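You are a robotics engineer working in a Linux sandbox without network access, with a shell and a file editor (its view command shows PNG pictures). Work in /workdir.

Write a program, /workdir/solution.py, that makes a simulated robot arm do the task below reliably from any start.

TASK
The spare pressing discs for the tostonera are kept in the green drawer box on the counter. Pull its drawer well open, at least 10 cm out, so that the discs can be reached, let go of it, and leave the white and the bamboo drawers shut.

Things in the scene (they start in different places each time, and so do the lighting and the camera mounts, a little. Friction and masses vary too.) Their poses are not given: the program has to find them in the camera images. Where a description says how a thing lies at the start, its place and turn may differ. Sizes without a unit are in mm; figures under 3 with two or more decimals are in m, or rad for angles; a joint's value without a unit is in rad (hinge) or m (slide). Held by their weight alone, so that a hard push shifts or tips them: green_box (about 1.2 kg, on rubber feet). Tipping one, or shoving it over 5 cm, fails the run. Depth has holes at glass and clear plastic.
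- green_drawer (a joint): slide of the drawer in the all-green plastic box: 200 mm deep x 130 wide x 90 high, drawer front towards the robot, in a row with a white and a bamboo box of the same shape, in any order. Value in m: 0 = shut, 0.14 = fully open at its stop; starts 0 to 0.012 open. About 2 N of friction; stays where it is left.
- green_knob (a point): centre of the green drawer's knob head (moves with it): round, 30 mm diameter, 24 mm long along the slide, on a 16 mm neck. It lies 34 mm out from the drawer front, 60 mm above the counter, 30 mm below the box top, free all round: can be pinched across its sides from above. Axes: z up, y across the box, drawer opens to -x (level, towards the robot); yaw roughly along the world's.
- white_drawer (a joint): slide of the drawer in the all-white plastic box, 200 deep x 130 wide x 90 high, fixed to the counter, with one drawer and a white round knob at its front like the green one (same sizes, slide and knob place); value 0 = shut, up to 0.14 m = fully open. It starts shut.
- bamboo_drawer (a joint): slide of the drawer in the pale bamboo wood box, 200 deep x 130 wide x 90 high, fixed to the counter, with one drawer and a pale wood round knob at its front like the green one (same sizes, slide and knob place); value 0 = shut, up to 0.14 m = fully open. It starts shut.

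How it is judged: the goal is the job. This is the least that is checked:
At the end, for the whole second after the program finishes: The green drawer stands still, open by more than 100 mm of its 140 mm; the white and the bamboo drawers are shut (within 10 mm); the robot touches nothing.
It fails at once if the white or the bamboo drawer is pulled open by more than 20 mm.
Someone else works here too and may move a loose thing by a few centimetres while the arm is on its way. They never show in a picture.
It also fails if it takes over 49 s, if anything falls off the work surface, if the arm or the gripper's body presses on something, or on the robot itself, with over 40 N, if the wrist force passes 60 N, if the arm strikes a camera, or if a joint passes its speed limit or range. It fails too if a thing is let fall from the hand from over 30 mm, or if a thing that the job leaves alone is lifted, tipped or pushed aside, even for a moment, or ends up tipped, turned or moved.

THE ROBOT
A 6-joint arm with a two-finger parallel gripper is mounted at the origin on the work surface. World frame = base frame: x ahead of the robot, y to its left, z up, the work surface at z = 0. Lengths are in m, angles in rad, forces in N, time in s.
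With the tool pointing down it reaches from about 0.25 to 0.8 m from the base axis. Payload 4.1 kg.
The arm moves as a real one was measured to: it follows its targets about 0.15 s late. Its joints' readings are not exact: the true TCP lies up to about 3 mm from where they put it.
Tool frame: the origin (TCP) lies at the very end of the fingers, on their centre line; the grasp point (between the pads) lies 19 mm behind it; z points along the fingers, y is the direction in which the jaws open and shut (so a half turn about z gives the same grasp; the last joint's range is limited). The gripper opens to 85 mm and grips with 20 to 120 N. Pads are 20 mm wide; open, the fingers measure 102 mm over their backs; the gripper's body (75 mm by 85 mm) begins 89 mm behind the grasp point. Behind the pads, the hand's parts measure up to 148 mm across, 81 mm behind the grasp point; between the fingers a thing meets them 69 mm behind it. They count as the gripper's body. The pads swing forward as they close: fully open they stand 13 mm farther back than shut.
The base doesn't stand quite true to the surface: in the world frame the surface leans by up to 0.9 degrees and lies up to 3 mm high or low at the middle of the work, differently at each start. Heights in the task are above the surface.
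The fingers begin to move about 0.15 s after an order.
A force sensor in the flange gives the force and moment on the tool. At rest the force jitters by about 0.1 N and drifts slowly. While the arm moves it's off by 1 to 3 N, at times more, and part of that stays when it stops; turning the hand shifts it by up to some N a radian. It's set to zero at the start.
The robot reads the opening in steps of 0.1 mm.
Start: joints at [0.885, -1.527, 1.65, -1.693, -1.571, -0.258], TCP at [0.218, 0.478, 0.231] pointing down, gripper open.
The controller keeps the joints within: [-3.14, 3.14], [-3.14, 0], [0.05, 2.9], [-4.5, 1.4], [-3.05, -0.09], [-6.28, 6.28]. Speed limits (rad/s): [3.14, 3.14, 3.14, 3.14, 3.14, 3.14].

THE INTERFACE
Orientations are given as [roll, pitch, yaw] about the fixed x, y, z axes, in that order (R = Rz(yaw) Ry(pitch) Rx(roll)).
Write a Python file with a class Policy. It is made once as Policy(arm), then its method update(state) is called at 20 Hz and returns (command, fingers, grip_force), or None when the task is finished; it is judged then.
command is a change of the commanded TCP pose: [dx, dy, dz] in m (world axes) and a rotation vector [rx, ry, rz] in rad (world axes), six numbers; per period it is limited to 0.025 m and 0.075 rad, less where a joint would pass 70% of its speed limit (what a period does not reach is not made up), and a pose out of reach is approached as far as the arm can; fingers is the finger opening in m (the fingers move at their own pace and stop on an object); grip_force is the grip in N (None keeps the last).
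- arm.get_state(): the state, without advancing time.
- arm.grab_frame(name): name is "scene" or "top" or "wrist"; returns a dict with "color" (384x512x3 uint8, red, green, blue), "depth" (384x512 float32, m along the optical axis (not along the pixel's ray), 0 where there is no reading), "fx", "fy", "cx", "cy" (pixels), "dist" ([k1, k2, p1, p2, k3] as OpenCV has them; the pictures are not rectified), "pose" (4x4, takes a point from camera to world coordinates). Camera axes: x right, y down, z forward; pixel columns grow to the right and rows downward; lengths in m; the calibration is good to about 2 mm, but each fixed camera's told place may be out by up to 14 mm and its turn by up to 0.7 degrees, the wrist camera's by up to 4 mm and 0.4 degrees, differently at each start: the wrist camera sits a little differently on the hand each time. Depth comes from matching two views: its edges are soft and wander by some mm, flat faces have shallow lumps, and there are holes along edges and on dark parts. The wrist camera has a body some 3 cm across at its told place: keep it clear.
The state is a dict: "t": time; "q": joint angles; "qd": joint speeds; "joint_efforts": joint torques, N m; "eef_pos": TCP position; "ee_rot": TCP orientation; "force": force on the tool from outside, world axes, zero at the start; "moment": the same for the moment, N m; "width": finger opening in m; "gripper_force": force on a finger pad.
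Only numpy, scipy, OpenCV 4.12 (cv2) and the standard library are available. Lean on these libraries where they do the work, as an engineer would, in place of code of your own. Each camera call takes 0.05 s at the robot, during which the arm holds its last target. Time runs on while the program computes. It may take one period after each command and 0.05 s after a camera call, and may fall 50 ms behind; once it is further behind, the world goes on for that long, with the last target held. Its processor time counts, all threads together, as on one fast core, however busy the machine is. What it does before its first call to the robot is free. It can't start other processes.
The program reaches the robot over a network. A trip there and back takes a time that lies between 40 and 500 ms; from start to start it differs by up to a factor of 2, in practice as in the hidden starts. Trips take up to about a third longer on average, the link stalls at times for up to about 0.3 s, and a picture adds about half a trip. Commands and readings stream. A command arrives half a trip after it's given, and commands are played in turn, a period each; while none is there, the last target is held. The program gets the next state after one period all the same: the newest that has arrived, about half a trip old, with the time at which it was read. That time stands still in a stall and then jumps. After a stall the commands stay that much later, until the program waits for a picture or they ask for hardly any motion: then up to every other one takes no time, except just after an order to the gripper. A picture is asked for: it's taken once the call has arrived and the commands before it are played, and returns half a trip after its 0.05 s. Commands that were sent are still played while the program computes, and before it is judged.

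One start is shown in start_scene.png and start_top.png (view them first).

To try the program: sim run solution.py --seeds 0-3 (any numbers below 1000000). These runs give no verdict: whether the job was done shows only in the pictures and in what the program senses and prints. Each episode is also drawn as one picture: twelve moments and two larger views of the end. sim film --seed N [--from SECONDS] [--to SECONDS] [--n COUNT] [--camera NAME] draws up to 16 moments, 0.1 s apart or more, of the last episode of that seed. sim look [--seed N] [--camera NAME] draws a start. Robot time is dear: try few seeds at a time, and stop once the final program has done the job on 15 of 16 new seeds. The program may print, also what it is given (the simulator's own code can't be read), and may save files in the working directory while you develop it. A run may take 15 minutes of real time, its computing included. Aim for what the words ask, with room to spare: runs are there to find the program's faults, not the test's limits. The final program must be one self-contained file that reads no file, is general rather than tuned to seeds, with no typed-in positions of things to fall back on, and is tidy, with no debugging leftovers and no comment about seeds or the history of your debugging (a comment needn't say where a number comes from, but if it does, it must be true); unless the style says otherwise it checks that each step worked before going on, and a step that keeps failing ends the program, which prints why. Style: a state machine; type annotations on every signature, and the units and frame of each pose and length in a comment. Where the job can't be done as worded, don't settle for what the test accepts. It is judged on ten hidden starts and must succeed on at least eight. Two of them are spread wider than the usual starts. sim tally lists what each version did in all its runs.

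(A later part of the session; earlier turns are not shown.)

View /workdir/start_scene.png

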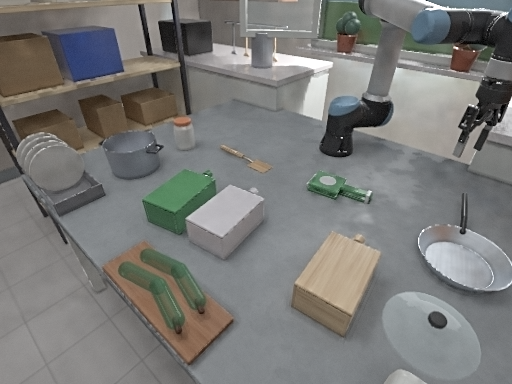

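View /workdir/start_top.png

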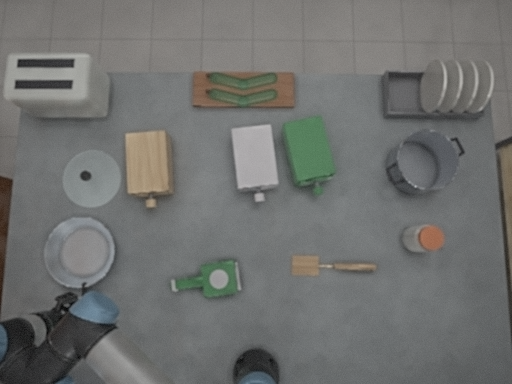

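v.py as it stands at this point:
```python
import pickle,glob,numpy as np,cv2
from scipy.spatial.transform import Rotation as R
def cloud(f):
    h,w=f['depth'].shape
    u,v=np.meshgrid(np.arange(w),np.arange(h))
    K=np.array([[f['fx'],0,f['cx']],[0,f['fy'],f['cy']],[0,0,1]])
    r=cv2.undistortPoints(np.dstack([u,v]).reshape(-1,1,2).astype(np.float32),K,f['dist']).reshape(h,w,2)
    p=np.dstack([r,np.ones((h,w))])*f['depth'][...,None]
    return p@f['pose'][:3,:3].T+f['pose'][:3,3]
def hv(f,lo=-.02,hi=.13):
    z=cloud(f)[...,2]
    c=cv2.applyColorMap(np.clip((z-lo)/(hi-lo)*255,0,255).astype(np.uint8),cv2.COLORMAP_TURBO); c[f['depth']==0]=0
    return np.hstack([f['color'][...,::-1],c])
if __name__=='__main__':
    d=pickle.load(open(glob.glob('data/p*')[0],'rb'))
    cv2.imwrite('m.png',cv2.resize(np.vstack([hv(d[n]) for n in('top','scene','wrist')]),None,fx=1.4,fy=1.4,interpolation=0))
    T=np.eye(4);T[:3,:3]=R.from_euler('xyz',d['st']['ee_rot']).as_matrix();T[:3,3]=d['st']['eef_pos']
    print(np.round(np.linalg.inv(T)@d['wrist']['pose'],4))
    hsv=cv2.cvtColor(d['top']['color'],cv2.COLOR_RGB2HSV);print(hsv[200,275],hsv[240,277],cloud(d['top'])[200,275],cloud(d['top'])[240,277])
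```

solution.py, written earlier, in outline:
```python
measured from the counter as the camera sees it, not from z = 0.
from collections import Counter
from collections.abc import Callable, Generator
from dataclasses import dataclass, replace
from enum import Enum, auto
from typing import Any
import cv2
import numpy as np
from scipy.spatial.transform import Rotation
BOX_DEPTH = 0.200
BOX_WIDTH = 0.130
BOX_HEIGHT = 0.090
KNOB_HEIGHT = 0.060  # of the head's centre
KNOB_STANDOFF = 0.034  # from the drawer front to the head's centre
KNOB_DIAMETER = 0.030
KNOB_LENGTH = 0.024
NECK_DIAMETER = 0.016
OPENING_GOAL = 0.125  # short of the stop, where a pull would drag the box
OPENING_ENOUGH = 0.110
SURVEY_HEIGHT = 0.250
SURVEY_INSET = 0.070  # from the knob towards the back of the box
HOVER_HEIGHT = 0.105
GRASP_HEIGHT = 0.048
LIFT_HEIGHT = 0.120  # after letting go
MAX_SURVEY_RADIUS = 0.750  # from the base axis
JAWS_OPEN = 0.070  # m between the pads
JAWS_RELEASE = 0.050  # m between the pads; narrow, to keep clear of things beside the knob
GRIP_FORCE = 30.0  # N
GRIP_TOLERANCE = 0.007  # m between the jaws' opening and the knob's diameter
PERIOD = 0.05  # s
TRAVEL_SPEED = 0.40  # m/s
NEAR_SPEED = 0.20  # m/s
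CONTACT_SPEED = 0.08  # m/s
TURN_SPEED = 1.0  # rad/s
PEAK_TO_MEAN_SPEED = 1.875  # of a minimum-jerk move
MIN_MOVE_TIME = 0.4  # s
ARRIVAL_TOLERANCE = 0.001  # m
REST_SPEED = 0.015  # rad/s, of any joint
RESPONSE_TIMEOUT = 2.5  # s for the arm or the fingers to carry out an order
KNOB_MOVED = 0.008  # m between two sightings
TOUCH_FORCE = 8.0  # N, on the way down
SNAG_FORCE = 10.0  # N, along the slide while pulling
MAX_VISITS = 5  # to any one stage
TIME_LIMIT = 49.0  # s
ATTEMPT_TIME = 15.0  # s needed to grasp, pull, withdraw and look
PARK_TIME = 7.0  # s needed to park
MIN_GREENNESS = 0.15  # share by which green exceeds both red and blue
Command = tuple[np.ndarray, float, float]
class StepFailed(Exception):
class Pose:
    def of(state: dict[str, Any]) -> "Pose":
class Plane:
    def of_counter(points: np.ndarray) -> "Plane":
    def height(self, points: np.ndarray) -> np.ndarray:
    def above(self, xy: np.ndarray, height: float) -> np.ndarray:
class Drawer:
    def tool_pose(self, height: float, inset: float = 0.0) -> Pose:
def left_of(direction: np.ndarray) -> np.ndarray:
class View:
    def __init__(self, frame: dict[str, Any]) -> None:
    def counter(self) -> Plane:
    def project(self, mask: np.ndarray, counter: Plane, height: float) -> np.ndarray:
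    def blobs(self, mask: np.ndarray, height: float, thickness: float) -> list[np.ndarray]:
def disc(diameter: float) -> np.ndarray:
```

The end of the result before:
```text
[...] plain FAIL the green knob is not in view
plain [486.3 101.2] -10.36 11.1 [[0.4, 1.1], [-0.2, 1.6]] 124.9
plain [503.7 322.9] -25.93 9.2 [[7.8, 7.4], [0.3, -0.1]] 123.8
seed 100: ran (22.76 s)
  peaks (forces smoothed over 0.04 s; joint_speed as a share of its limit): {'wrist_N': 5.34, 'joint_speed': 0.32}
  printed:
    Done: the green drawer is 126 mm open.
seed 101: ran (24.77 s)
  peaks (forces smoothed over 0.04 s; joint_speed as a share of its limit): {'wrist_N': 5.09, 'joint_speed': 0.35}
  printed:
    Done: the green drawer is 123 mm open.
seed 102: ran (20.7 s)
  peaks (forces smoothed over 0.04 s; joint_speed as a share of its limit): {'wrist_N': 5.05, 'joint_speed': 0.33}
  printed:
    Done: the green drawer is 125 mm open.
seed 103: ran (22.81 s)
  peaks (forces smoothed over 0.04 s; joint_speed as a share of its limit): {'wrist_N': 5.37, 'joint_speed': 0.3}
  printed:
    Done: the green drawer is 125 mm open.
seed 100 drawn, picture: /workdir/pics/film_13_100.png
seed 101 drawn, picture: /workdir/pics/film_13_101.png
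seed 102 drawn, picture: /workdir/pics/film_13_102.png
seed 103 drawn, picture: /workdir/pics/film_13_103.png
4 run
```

```bash
cd /workdir; python3 -c "
import pickle,glob
for p in sorted(glob.glob('data/r*'))[3:]: print([f['name'] for f in pickle.load(open(p,'rb'))[0]])"
cat > e.py <<'E'
import cv2,numpy as np,sys,glob
out=[]
for s in sys.argv[1:]:
    im=cv2.imread(sorted(glob.glob(f'pics/film_*_{s}.png'))[-1])
    a=np.vstack([im[:225,:300],im[450:675,900:1200]])
    out.append(np.hstack([a,im[675:,600:]]))
cv2.imwrite('m.png',np.vstack([np.hstack(out[i:i+2]) for i in range(0,len(out),2)]))
E
python3 e.py 100 101 102 103
```

View /workdir/m.png

```text
['top', 'wrist', 'scene', 'top', 'scene', 'top']
['top', 'wrist', 'wrist', 'wrist', 'wrist', 'wrist', 'wrist', 'wrist', 'scene', 'wrist']
['top', 'wrist', 'top', 'wrist', 'wrist', 'wrist', 'wrist', 'wrist', 'wrist']
```

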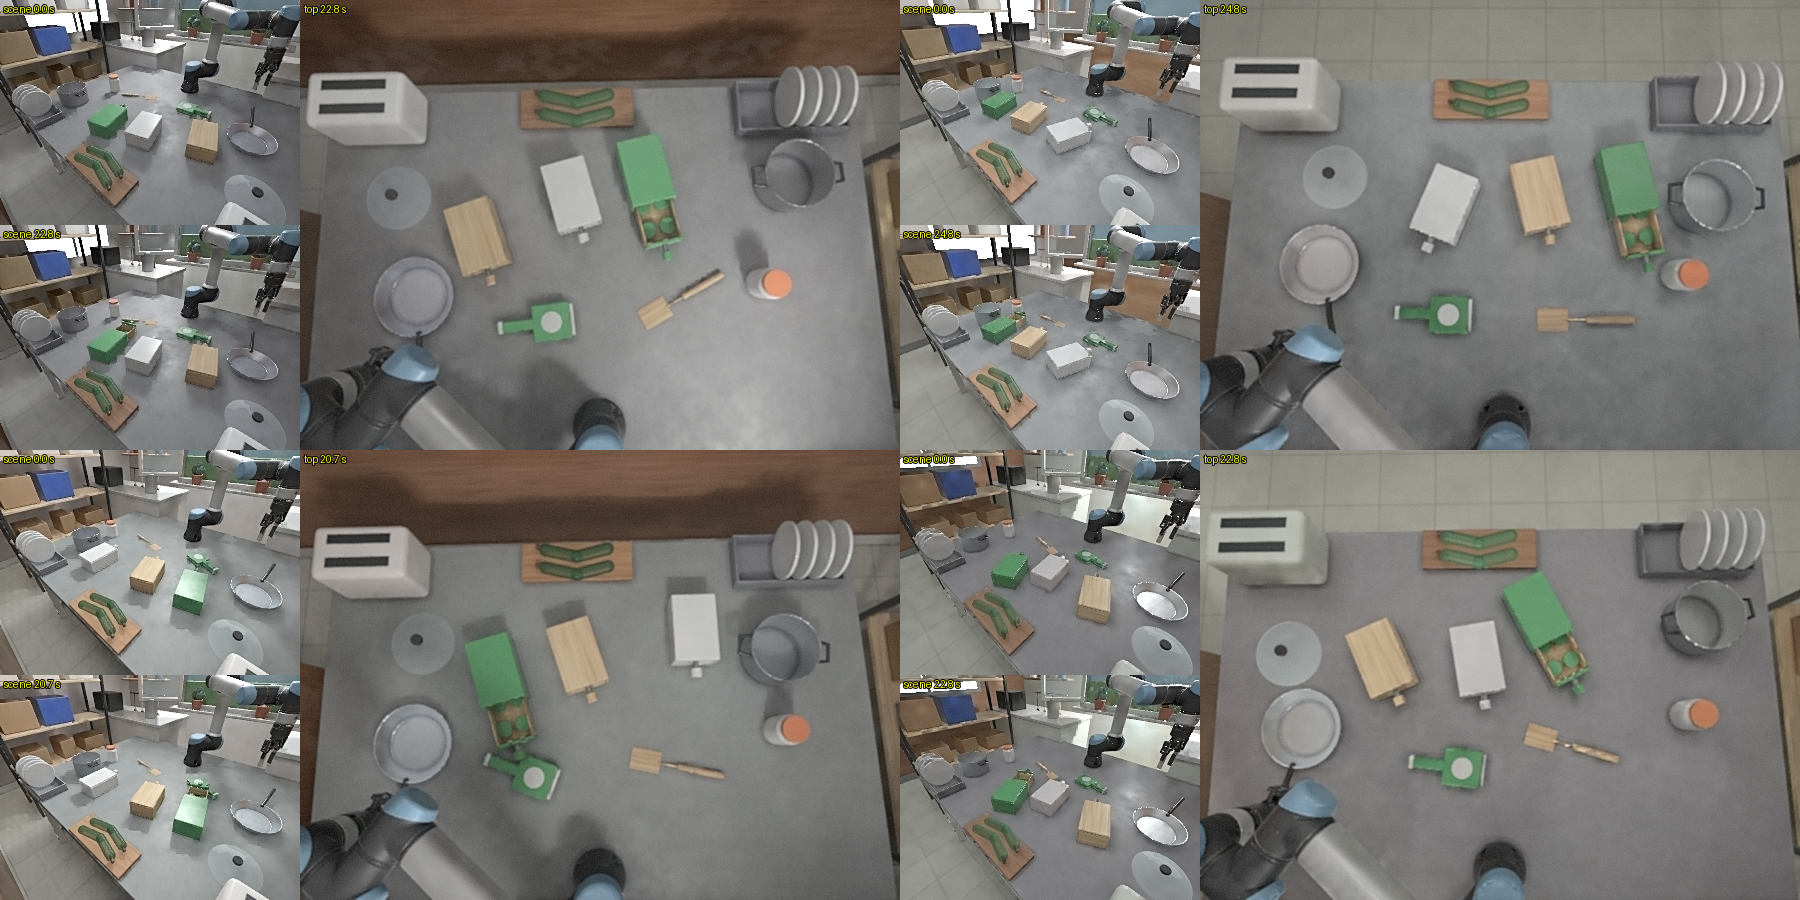

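```bash
cd /workdir; sim film --seed 101 --from 13 --to 18.5 --n 12 --camera wrist; sim film --seed 102 --from 11.5 --to 16 --n 8 --camera wrist; python3 -c "
from v import *
import solution as S
d=pickle.load(open(glob.glob('data/p*')[0],'rb'))
for n in('top','scene'):
    v=S.View(d[n]);c=v.counter();hsv=cv2.cvtColor(d[n]['color'],cv2.COLOR_RGB2HSV)
    P=v.points;m=v.valid&(np.linalg.norm(P[...,:2]-[.41,-.49],axis=2)<.09)&(c.height(P)>.02); h=c.height(P[m]);print(np.percentile(h,[50,90,98]),P[m][:,:2].min(0),P[m][:,:2].max(0))
    m=v.valid&(np.linalg.norm(P[...,:2]-[.62,-.5],axis=2)<.13)&(c.height(P)>.02); print('pot',np.percentile(c.height(P[m]),[50,90,98]))
    m=v.valid&(np.linalg.norm(P[...,:2]-[.45,.53],axis=2)<.13)&(c.height(P)>.01)&(c.height(P)<.1); print('pan',np.percentile(c.height(P[m]),[50,90,98]))
"
```

```text
picture: /workdir/pics/part_0_101.png
picture: /workdir/pics/part_1_102.png
[0.11657879 0.13051024 0.13286578] [ 0.37573703 -0.57201754] [ 0.47198133 -0.46879449]
pot [0.08004793 0.10755713 0.11231803]
pan [0.02550585 0.03828357 0.04245556]
[0.08861111 0.13126325 0.13669133] [ 0.34651497 -0.57524228] [ 0.49703363 -0.43265408]
pot [0.08673205 0.11351581 0.11905835]
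pan [0.02482998 0.03796346 0.04140107]
```

View /workdir/pics/part_0_101.png

View /workdir/pics/part_1_102.png

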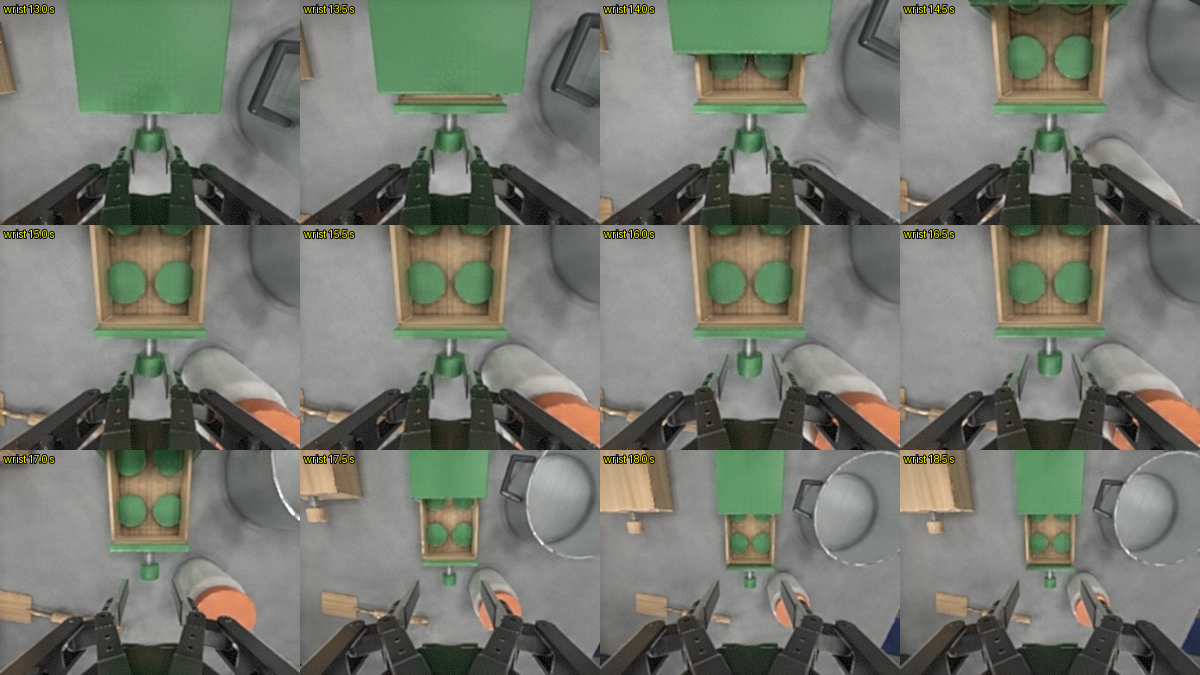

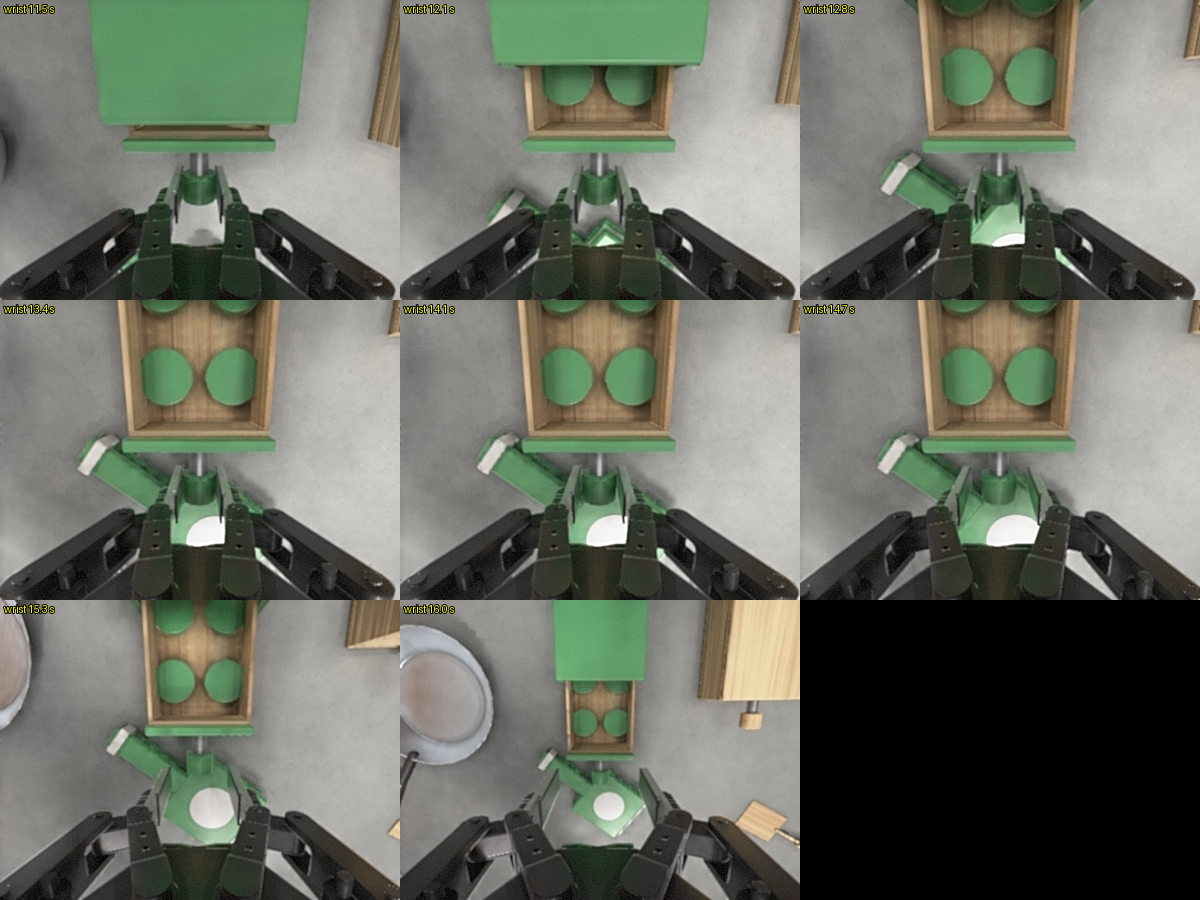

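```bash
cd /workdir; time (for s in 101 102 19 $(seq 200 319); do echo $s $(sim look --seed $s --camera top | awk '{print $2}'); done > l2.txt); cat > cl.py <<'E'
import pickle,glob,numpy as np,cv2,solution as S
f=pickle.load(open(glob.glob('data/p*')[0],'rb'))['top']; pl=S.View(f).counter()
res=[]
for l in open('l2.txt'):
    s,p=l.split(); im=cv2.imread(p); v=S.View(dict(f,color=im[...,::-1].copy()))
    g=v.green.copy(); g[:112]=0
    B=v.blobs(g,.09,.06); B.sort(key=np.count_nonzero); box=B[-1]
    c,sd=S.bounding_rectangle(v.project(box,pl,.09)); L=max(sd,key=np.linalg.norm); a=L/np.linalg.norm(L)*np.sign(L[0]); A=np.c_[-a,S.left_of(a)]
    front=c+a*np.linalg.norm(L)/2-a*.2
    hsv=cv2.cvtColor(im,cv2.COLOR_BGR2HSV)
    o=(hsv[...,0]<14)&(hsv[...,1]>115);o[:190]=0;o[:,:360]=0;o[300:]=0
    ob=v.blobs(o,.13,.04); j=(v.project(max(ob,key=np.count_nonzero),pl,.13).mean(0)-front)@A if ob else np.array([9,9])
    t=(g|((hsv[...,0]<25)&(hsv[...,0]>8)&(hsv[...,1]>70))); t=cv2.morphologyEx(t.astype(np.uint8),cv2.MORPH_OPEN,np.ones((3,3)))>0
    q=(v.project(t,pl,.025)-front)@A; m=(abs(q[:,1])<.06)&(q[:,0]>.085)
    free=q[m,0].min() if m.any() else 1
    res.append((s,free,j,np.hypot(max(0,j[0]-.159-.018),max(0,abs(j[1])-.06))-.04,im))
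res.sort(key=lambda r:r[1]); print([(r[0],round(r[1]*1e3)) for r in res[:16]]); a=[r[4] for r in res[:6]]
res.sort(key=lambda r:r[3]); print([(r[0],(r[2]*1e3).round().tolist(),round(r[3]*1e3)) for r in res[:10]]); a+=[r[4] for r in res[:6]]
a=[cv2.resize(i[90:330,50:470],None,fx=1.5,fy=1.5) for i in a]
cv2.imwrite('m.png',np.vstack([np.hstack(a[i:i+3]) for i in range(0,12,3)]))
E
python3 cl.py
```

View /workdir/m.png

```text
[('218', 149), ('102', 149), ('267', 151), ('222', 157), ('241', 159), ('228', 166), ('269', 167), ('272', 167), ('251', 171), ('315', 173), ('204', 175), ('265', 175), ('212', 176), ('214', 176), ('309', 181), ('220', 186)]
[('101', [214.0, -103.0], 16), ('299', [-75.0, -179.0], 79), ('245', [64.0, -200.0], 100), ('257', [310.0, -125.0], 108), ('307', [90.0, -212.0], 112), ('207', [59.0, -224.0], 124), ('261', [161.0, -231.0], 131), ('287', [13.0, -232.0], 132), ('284', [304.0, -180.0], 135), ('277', [136.0, -235.0], 135)]

real	3m41.154s
user	0m3.506s
sys	0m0.896s
```

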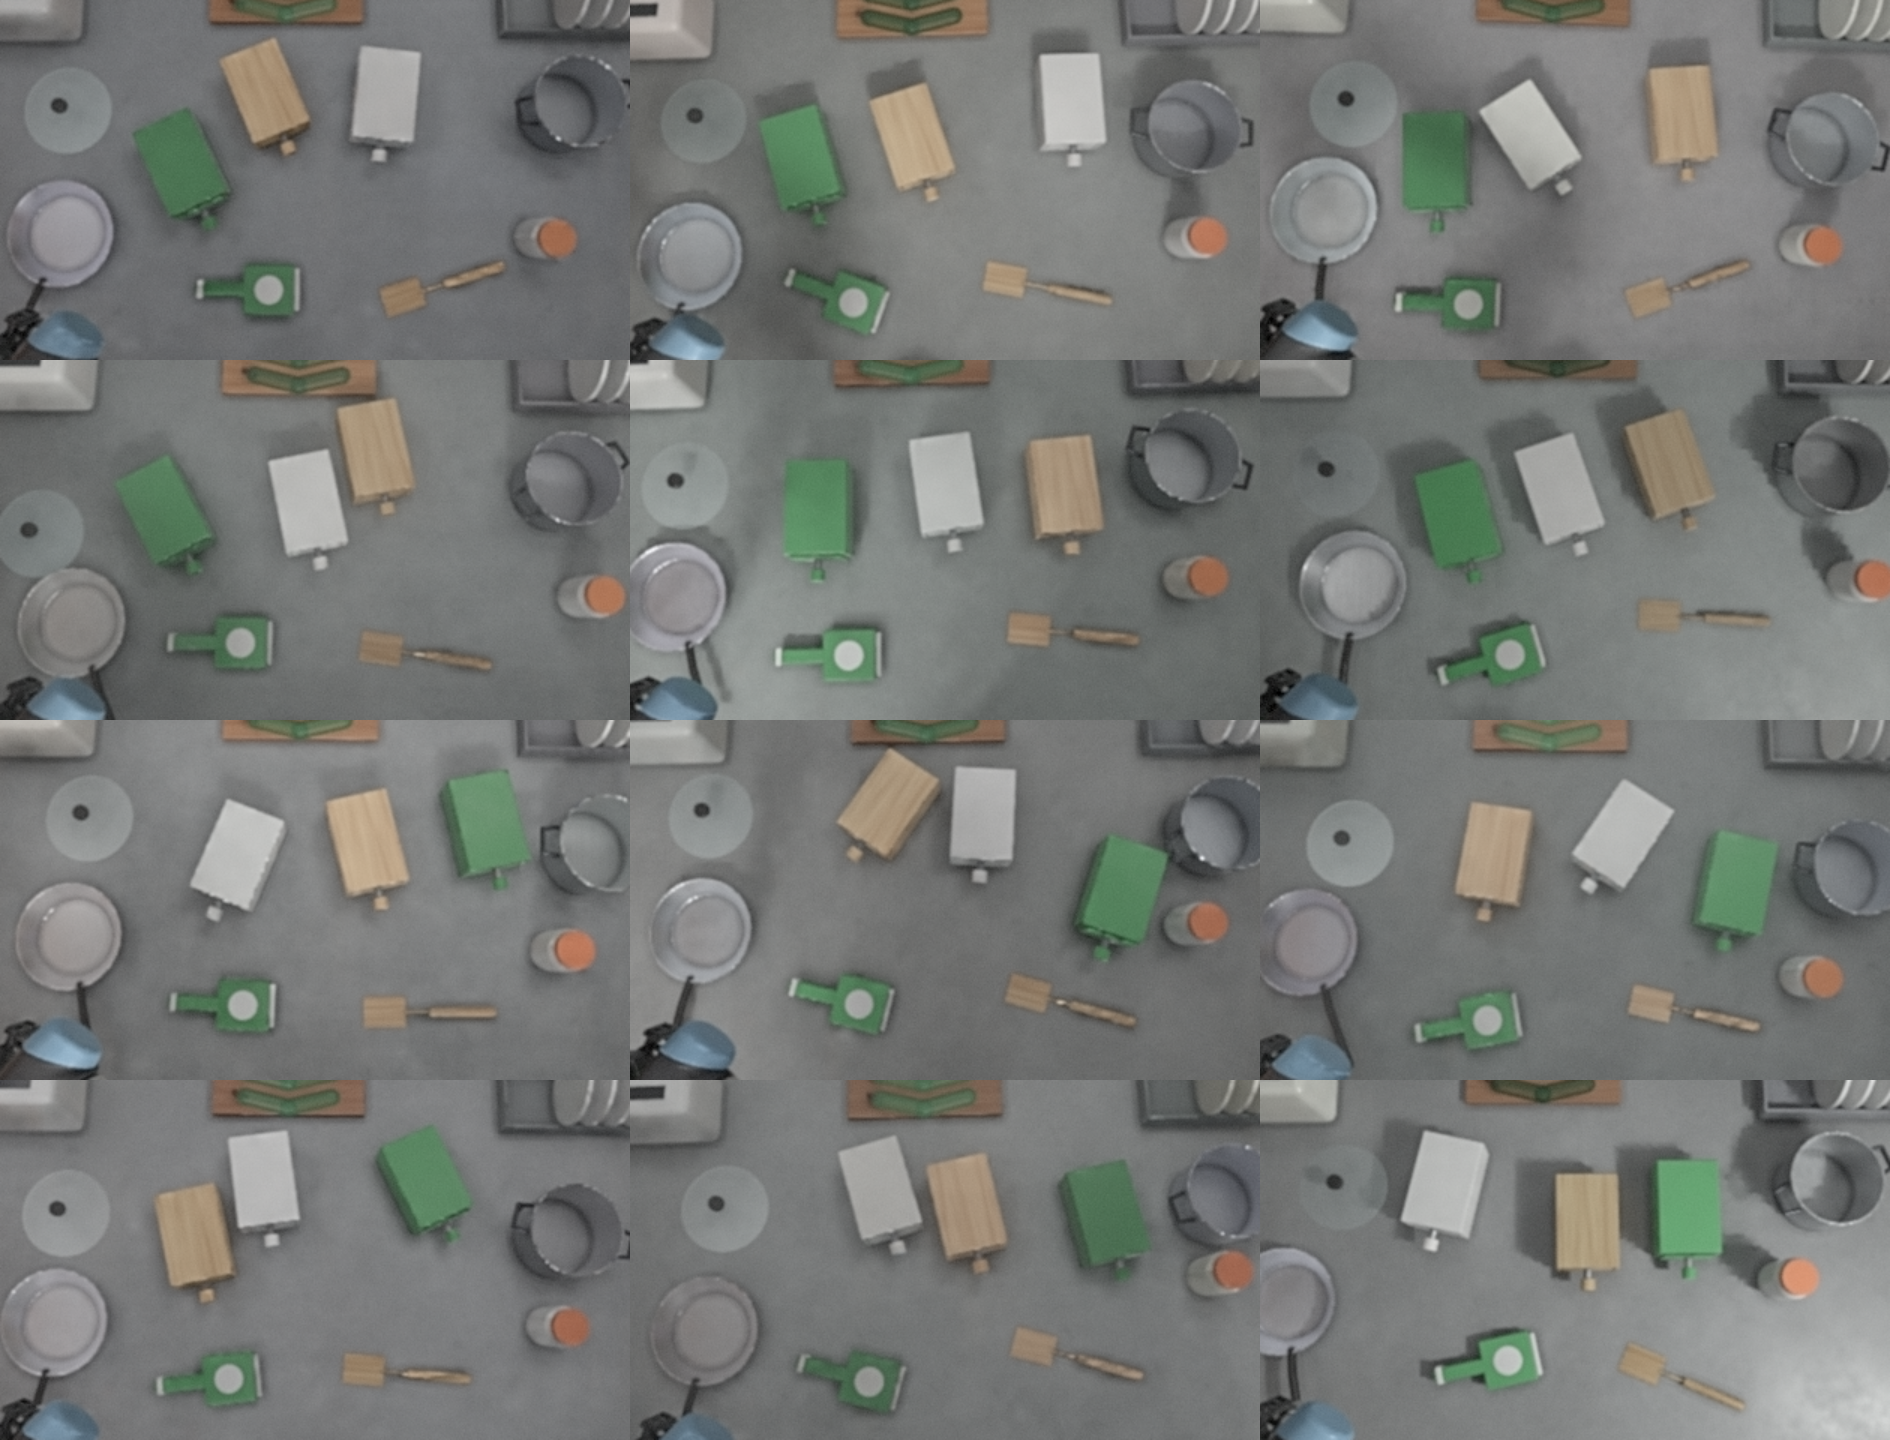

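```bash
cd /workdir; sim run solution.py --seeds 104-109 | grep -v drawn; python3 e.py 104 105 106 107 108 109
```

View /workdir/m.png

```text
seed 104: ran (20.51 s)
  peaks (forces smoothed over 0.04 s; joint_speed as a share of its limit): {'wrist_N': 4.24, 'joint_speed': 0.34}
  printed:
    Done: the green drawer is 124 mm open.
seed 105: ran (20.62 s)
  peaks (forces smoothed over 0.04 s; joint_speed as a share of its limit): {'wrist_N': 4.97, 'joint_speed': 0.33}
  printed:
    Done: the green drawer is 123 mm open.
seed 106: ran (22.18 s)
  peaks (forces smoothed over 0.04 s; joint_speed as a share of its limit): {'wrist_N': 5.58, 'joint_speed': 0.35}
  printed:
    Done: the green drawer is 122 mm open.
seed 107: ran (23.52 s)
  peaks (forces smoothed over 0.04 s; joint_speed as a share of its limit): {'wrist_N': 4.96, 'joint_speed': 0.39}
  printed:
    Done: the green drawer is 122 mm open.
seed 108: ran (23.07 s)
  peaks (forces smoothed over 0.04 s; joint_speed as a share of its limit): {'wrist_N': 4.7, 'joint_speed': 0.35}
  printed:
    Done: the green drawer is 123 mm open.
seed 109: ran (23.32 s)
  peaks (forces smoothed over 0.04 s; joint_speed as a share of its limit): {'wrist_N': 5.69, 'joint_speed': 0.34}
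  printed:
    Done: the green drawer is 124 mm open.
6 run
```

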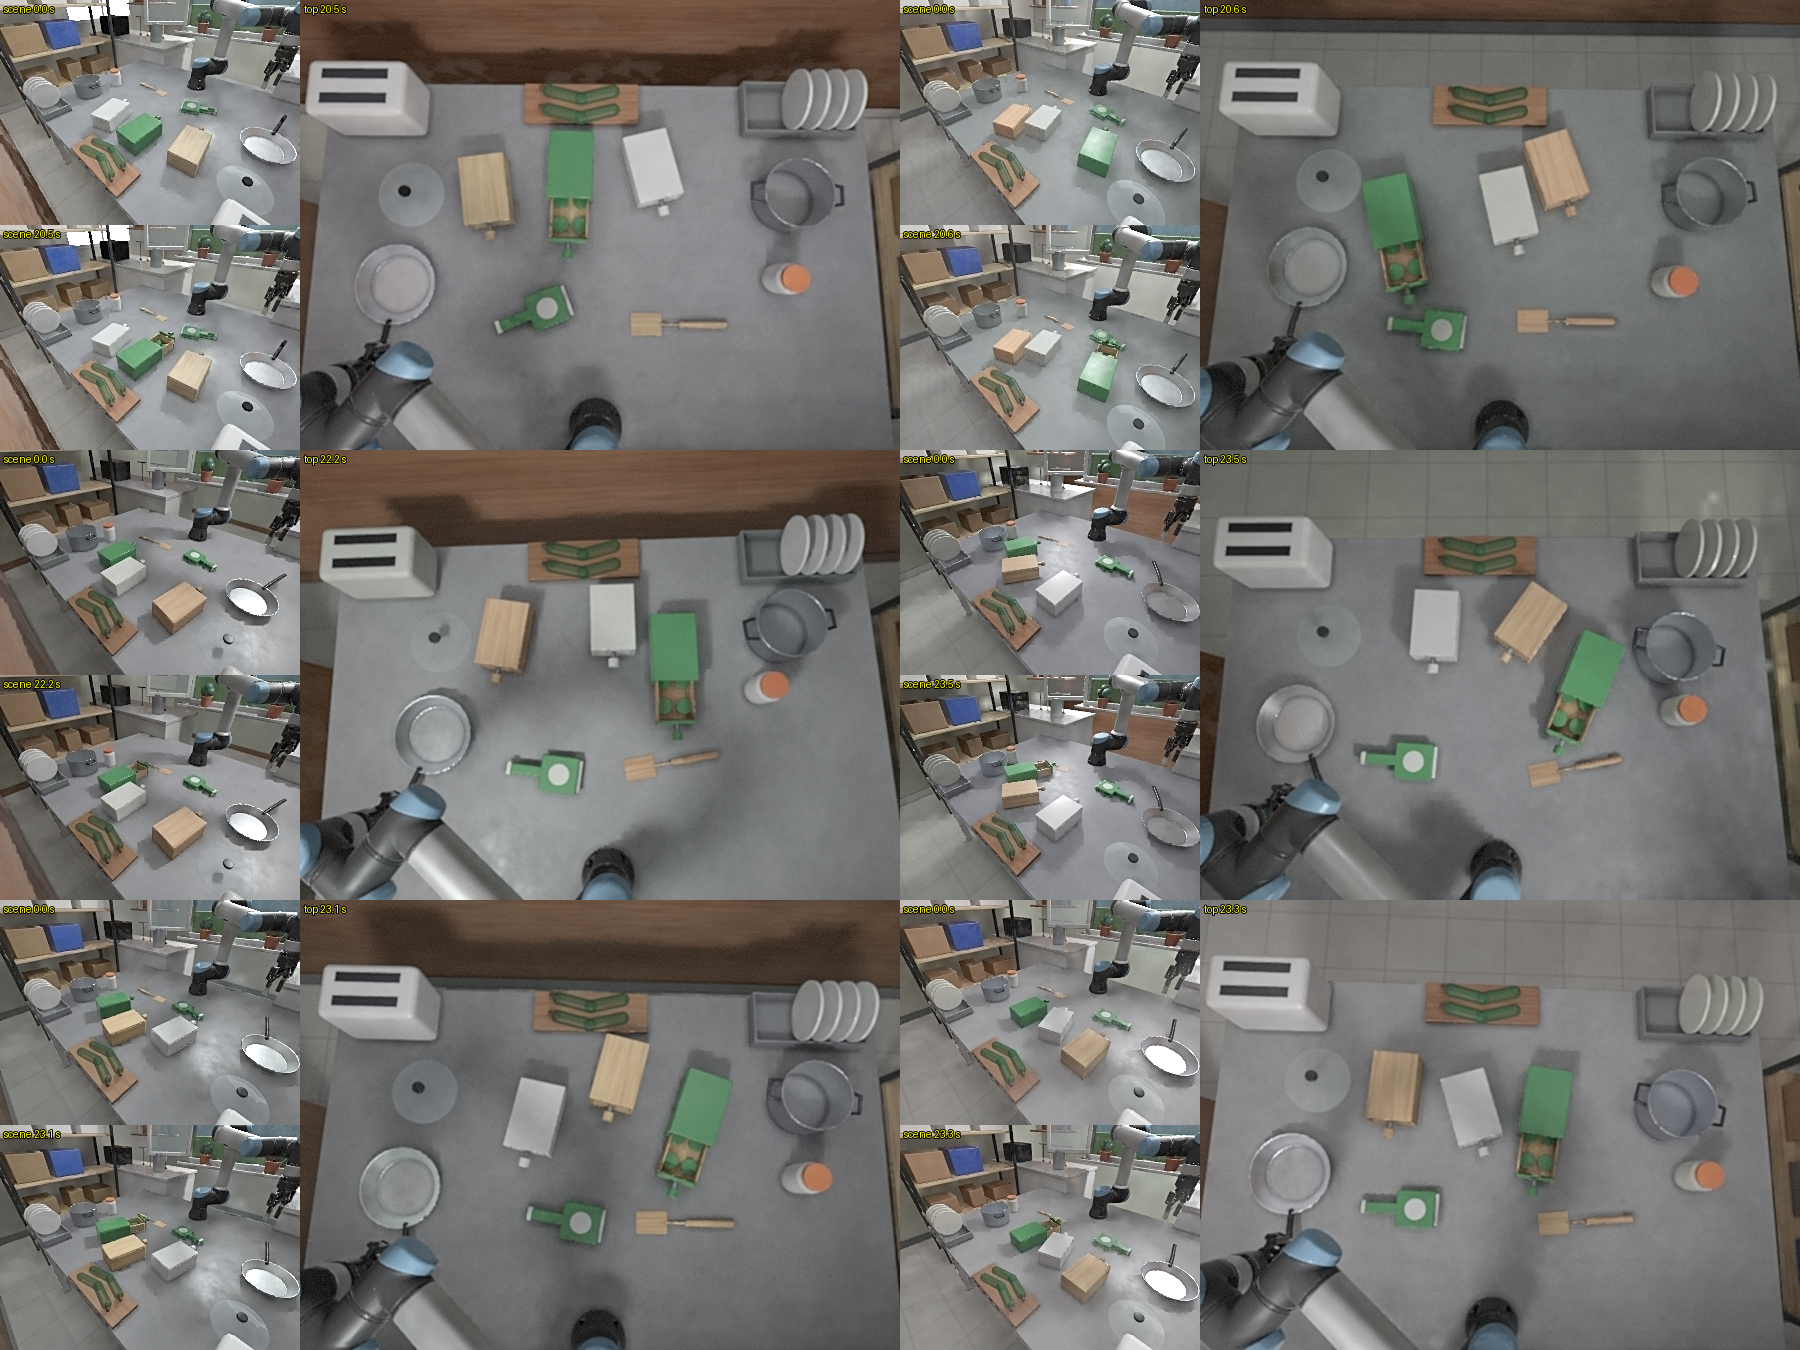

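```bash
cd /workdir; sim run solution.py --seeds 110-115 | grep -v drawn; python3 e.py 110 111 112 113 114 115; sim tally
```

View /workdir/m.png

```text
seed 110: ran (22.94 s)
  peaks (forces smoothed over 0.04 s; joint_speed as a share of its limit): {'wrist_N': 4.95, 'joint_speed': 0.33}
  printed:
    Done: the green drawer is 124 mm open.
seed 111: ran (24.42 s)
  peaks (forces smoothed over 0.04 s; joint_speed as a share of its limit): {'wrist_N': 4.83, 'joint_speed': 0.33}
  printed:
    Done: the green drawer is 124 mm open.
seed 112: ran (21.8 s)
  peaks (forces smoothed over 0.04 s; joint_speed as a share of its limit): {'wrist_N': 5.2, 'joint_speed': 0.33}
  printed:
    Done: the green drawer is 123 mm open.
seed 113: ran (19.72 s)
  peaks (forces smoothed over 0.04 s; joint_speed as a share of its limit): {'wrist_N': 3.92, 'joint_speed': 0.34}
  printed:
    Done: the green drawer is 124 mm open.
seed 114: ran (20.03 s)
  peaks (forces smoothed over 0.04 s; joint_speed as a share of its limit): {'wrist_N': 5.25, 'joint_speed': 0.33}
  printed:
    Done: the green drawer is 125 mm open.
seed 115: ran (20.86 s)
  peaks (forces smoothed over 0.04 s; joint_speed as a share of its limit): {'wrist_N': 4.4, 'joint_speed': 0.33}
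  printed:
    Done: the green drawer is 125 mm open.
6 run
version 1, probe.py: 1 runs, on seeds 2; peak wrist force 0 N, highest fall 0 mm, largest shift of a thing to be left alone 0 mm
version 2, probe.py: 2 runs, on seeds 3-4; peak wrist force 1 N, highest fall 0 mm, largest shift of a thing to be left alone 0 mm
version 3, dbg.py: 3 runs, on seeds 0-2; peak wrist force 6 N, highest fall 0 mm, largest shift of a thing to be left alone 0 mm
version 4, fa.py: 1 runs, on seeds 19; peak wrist force 2 N, highest fall 0 mm, largest shift of a thing to be left alone 0 mm
version 5, fb.py: 1 runs, on seeds 18; peak wrist force 6 N, highest fall 0 mm, largest shift of a thing to be left alone 0 mm
version 6, fa.py: 1 runs, on seeds 19; peak wrist force 6 N, highest fall 0 mm, largest shift of a thing to be left alone 0 mm
version 7, solution.py as it stands: 16 runs, on seeds 100-115; peak wrist force 6 N, highest fall 0 mm, largest shift of a thing to be left alone 0 mm
```

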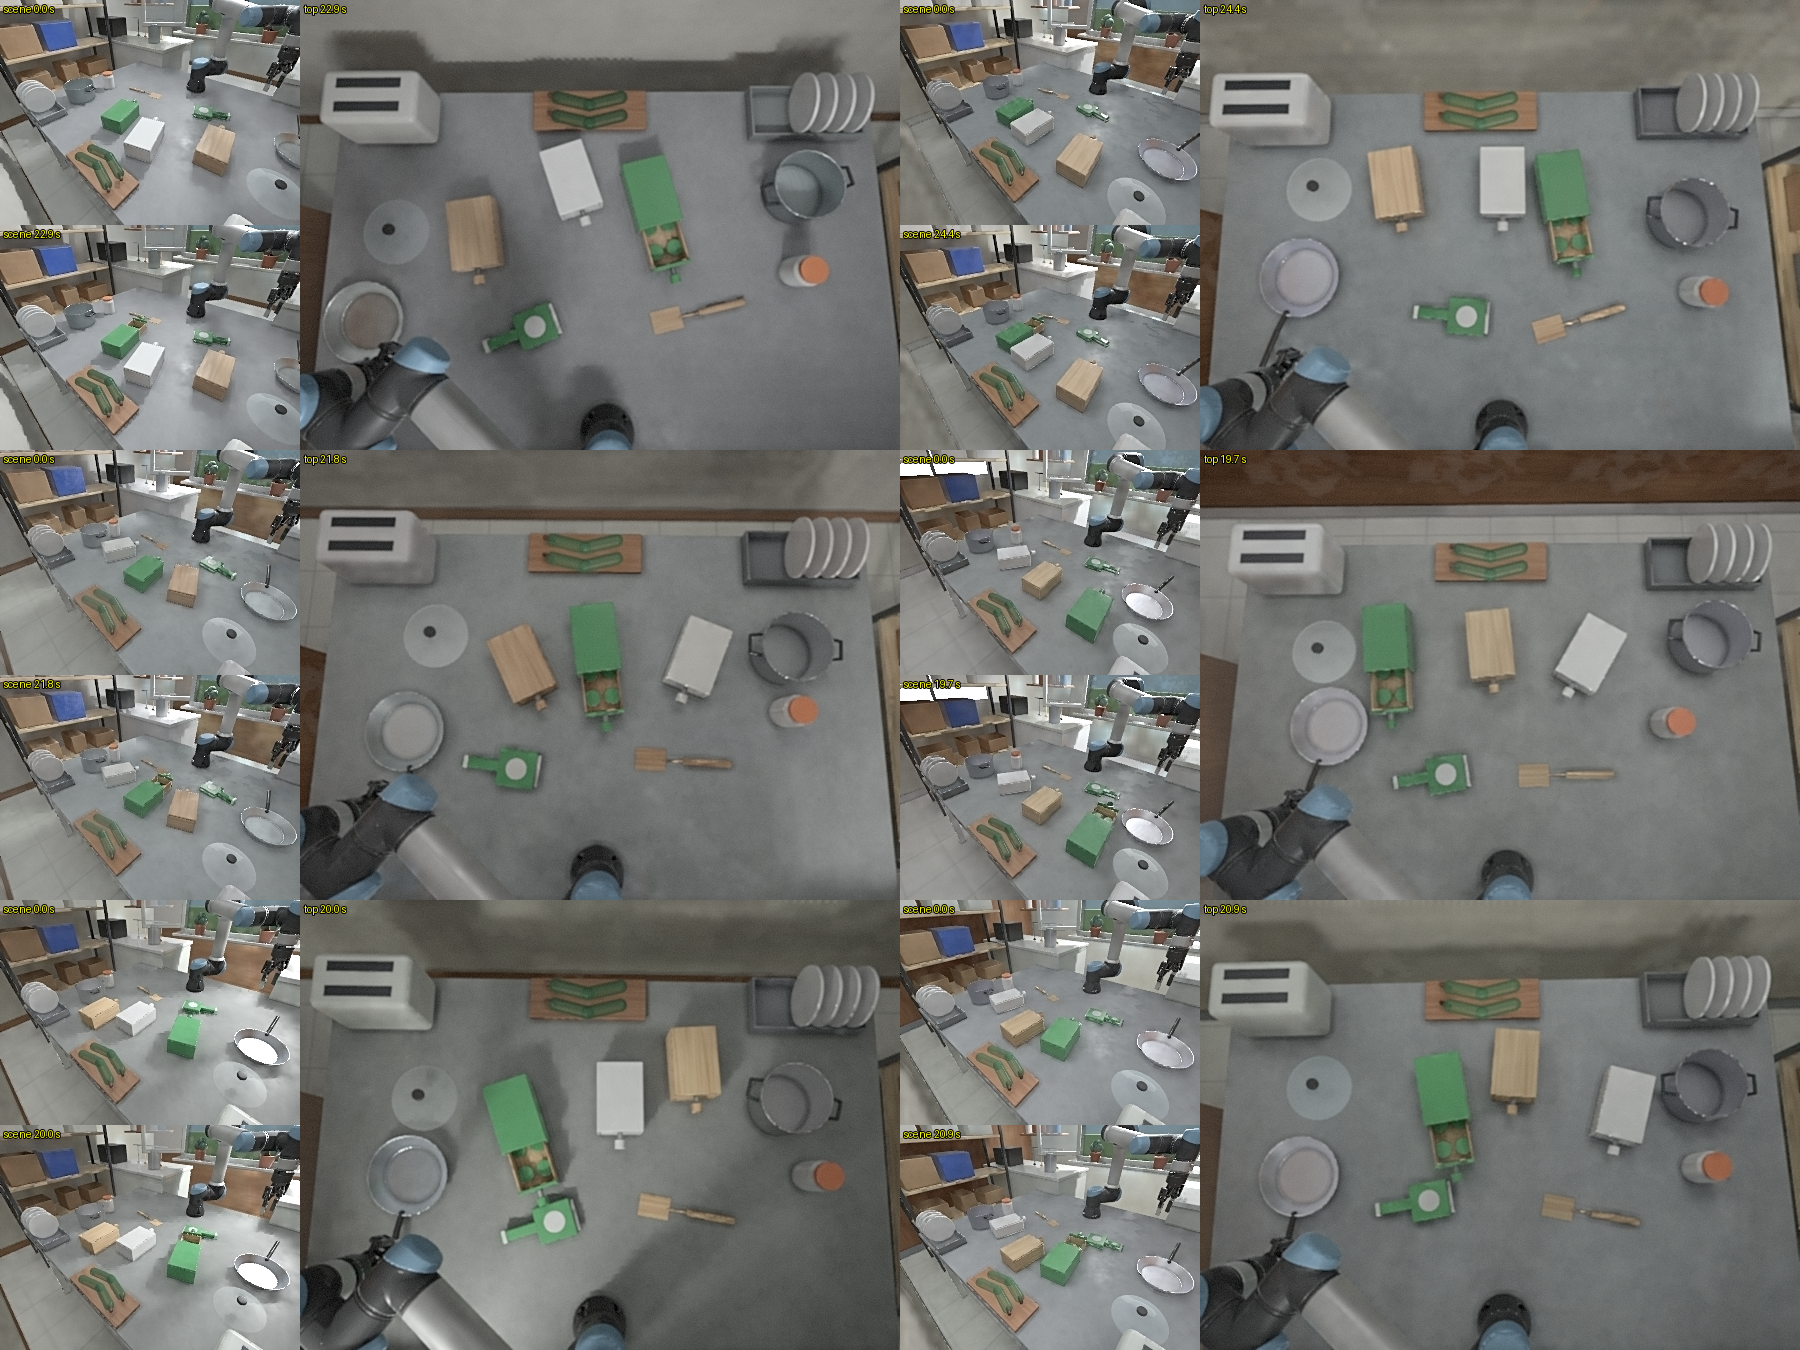

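```bash
cd /workdir; rm -rf data __pycache__ a.py cl.py dbg.py e.py fa.py fb.py l.txt l2.txt m.png off.py off2.py off3.py probe.py t.txt v.py w.py wrap.txt; ls; sim tally | tail -1
```

```text
pics
solution.py
start_scene.png
start_top.png
version 7, solution.py as it stands: 16 runs, on seeds 100-115; peak wrist force 6 N, highest fall 0 mm, largest shift of a thing to be left alone 0 mm
```

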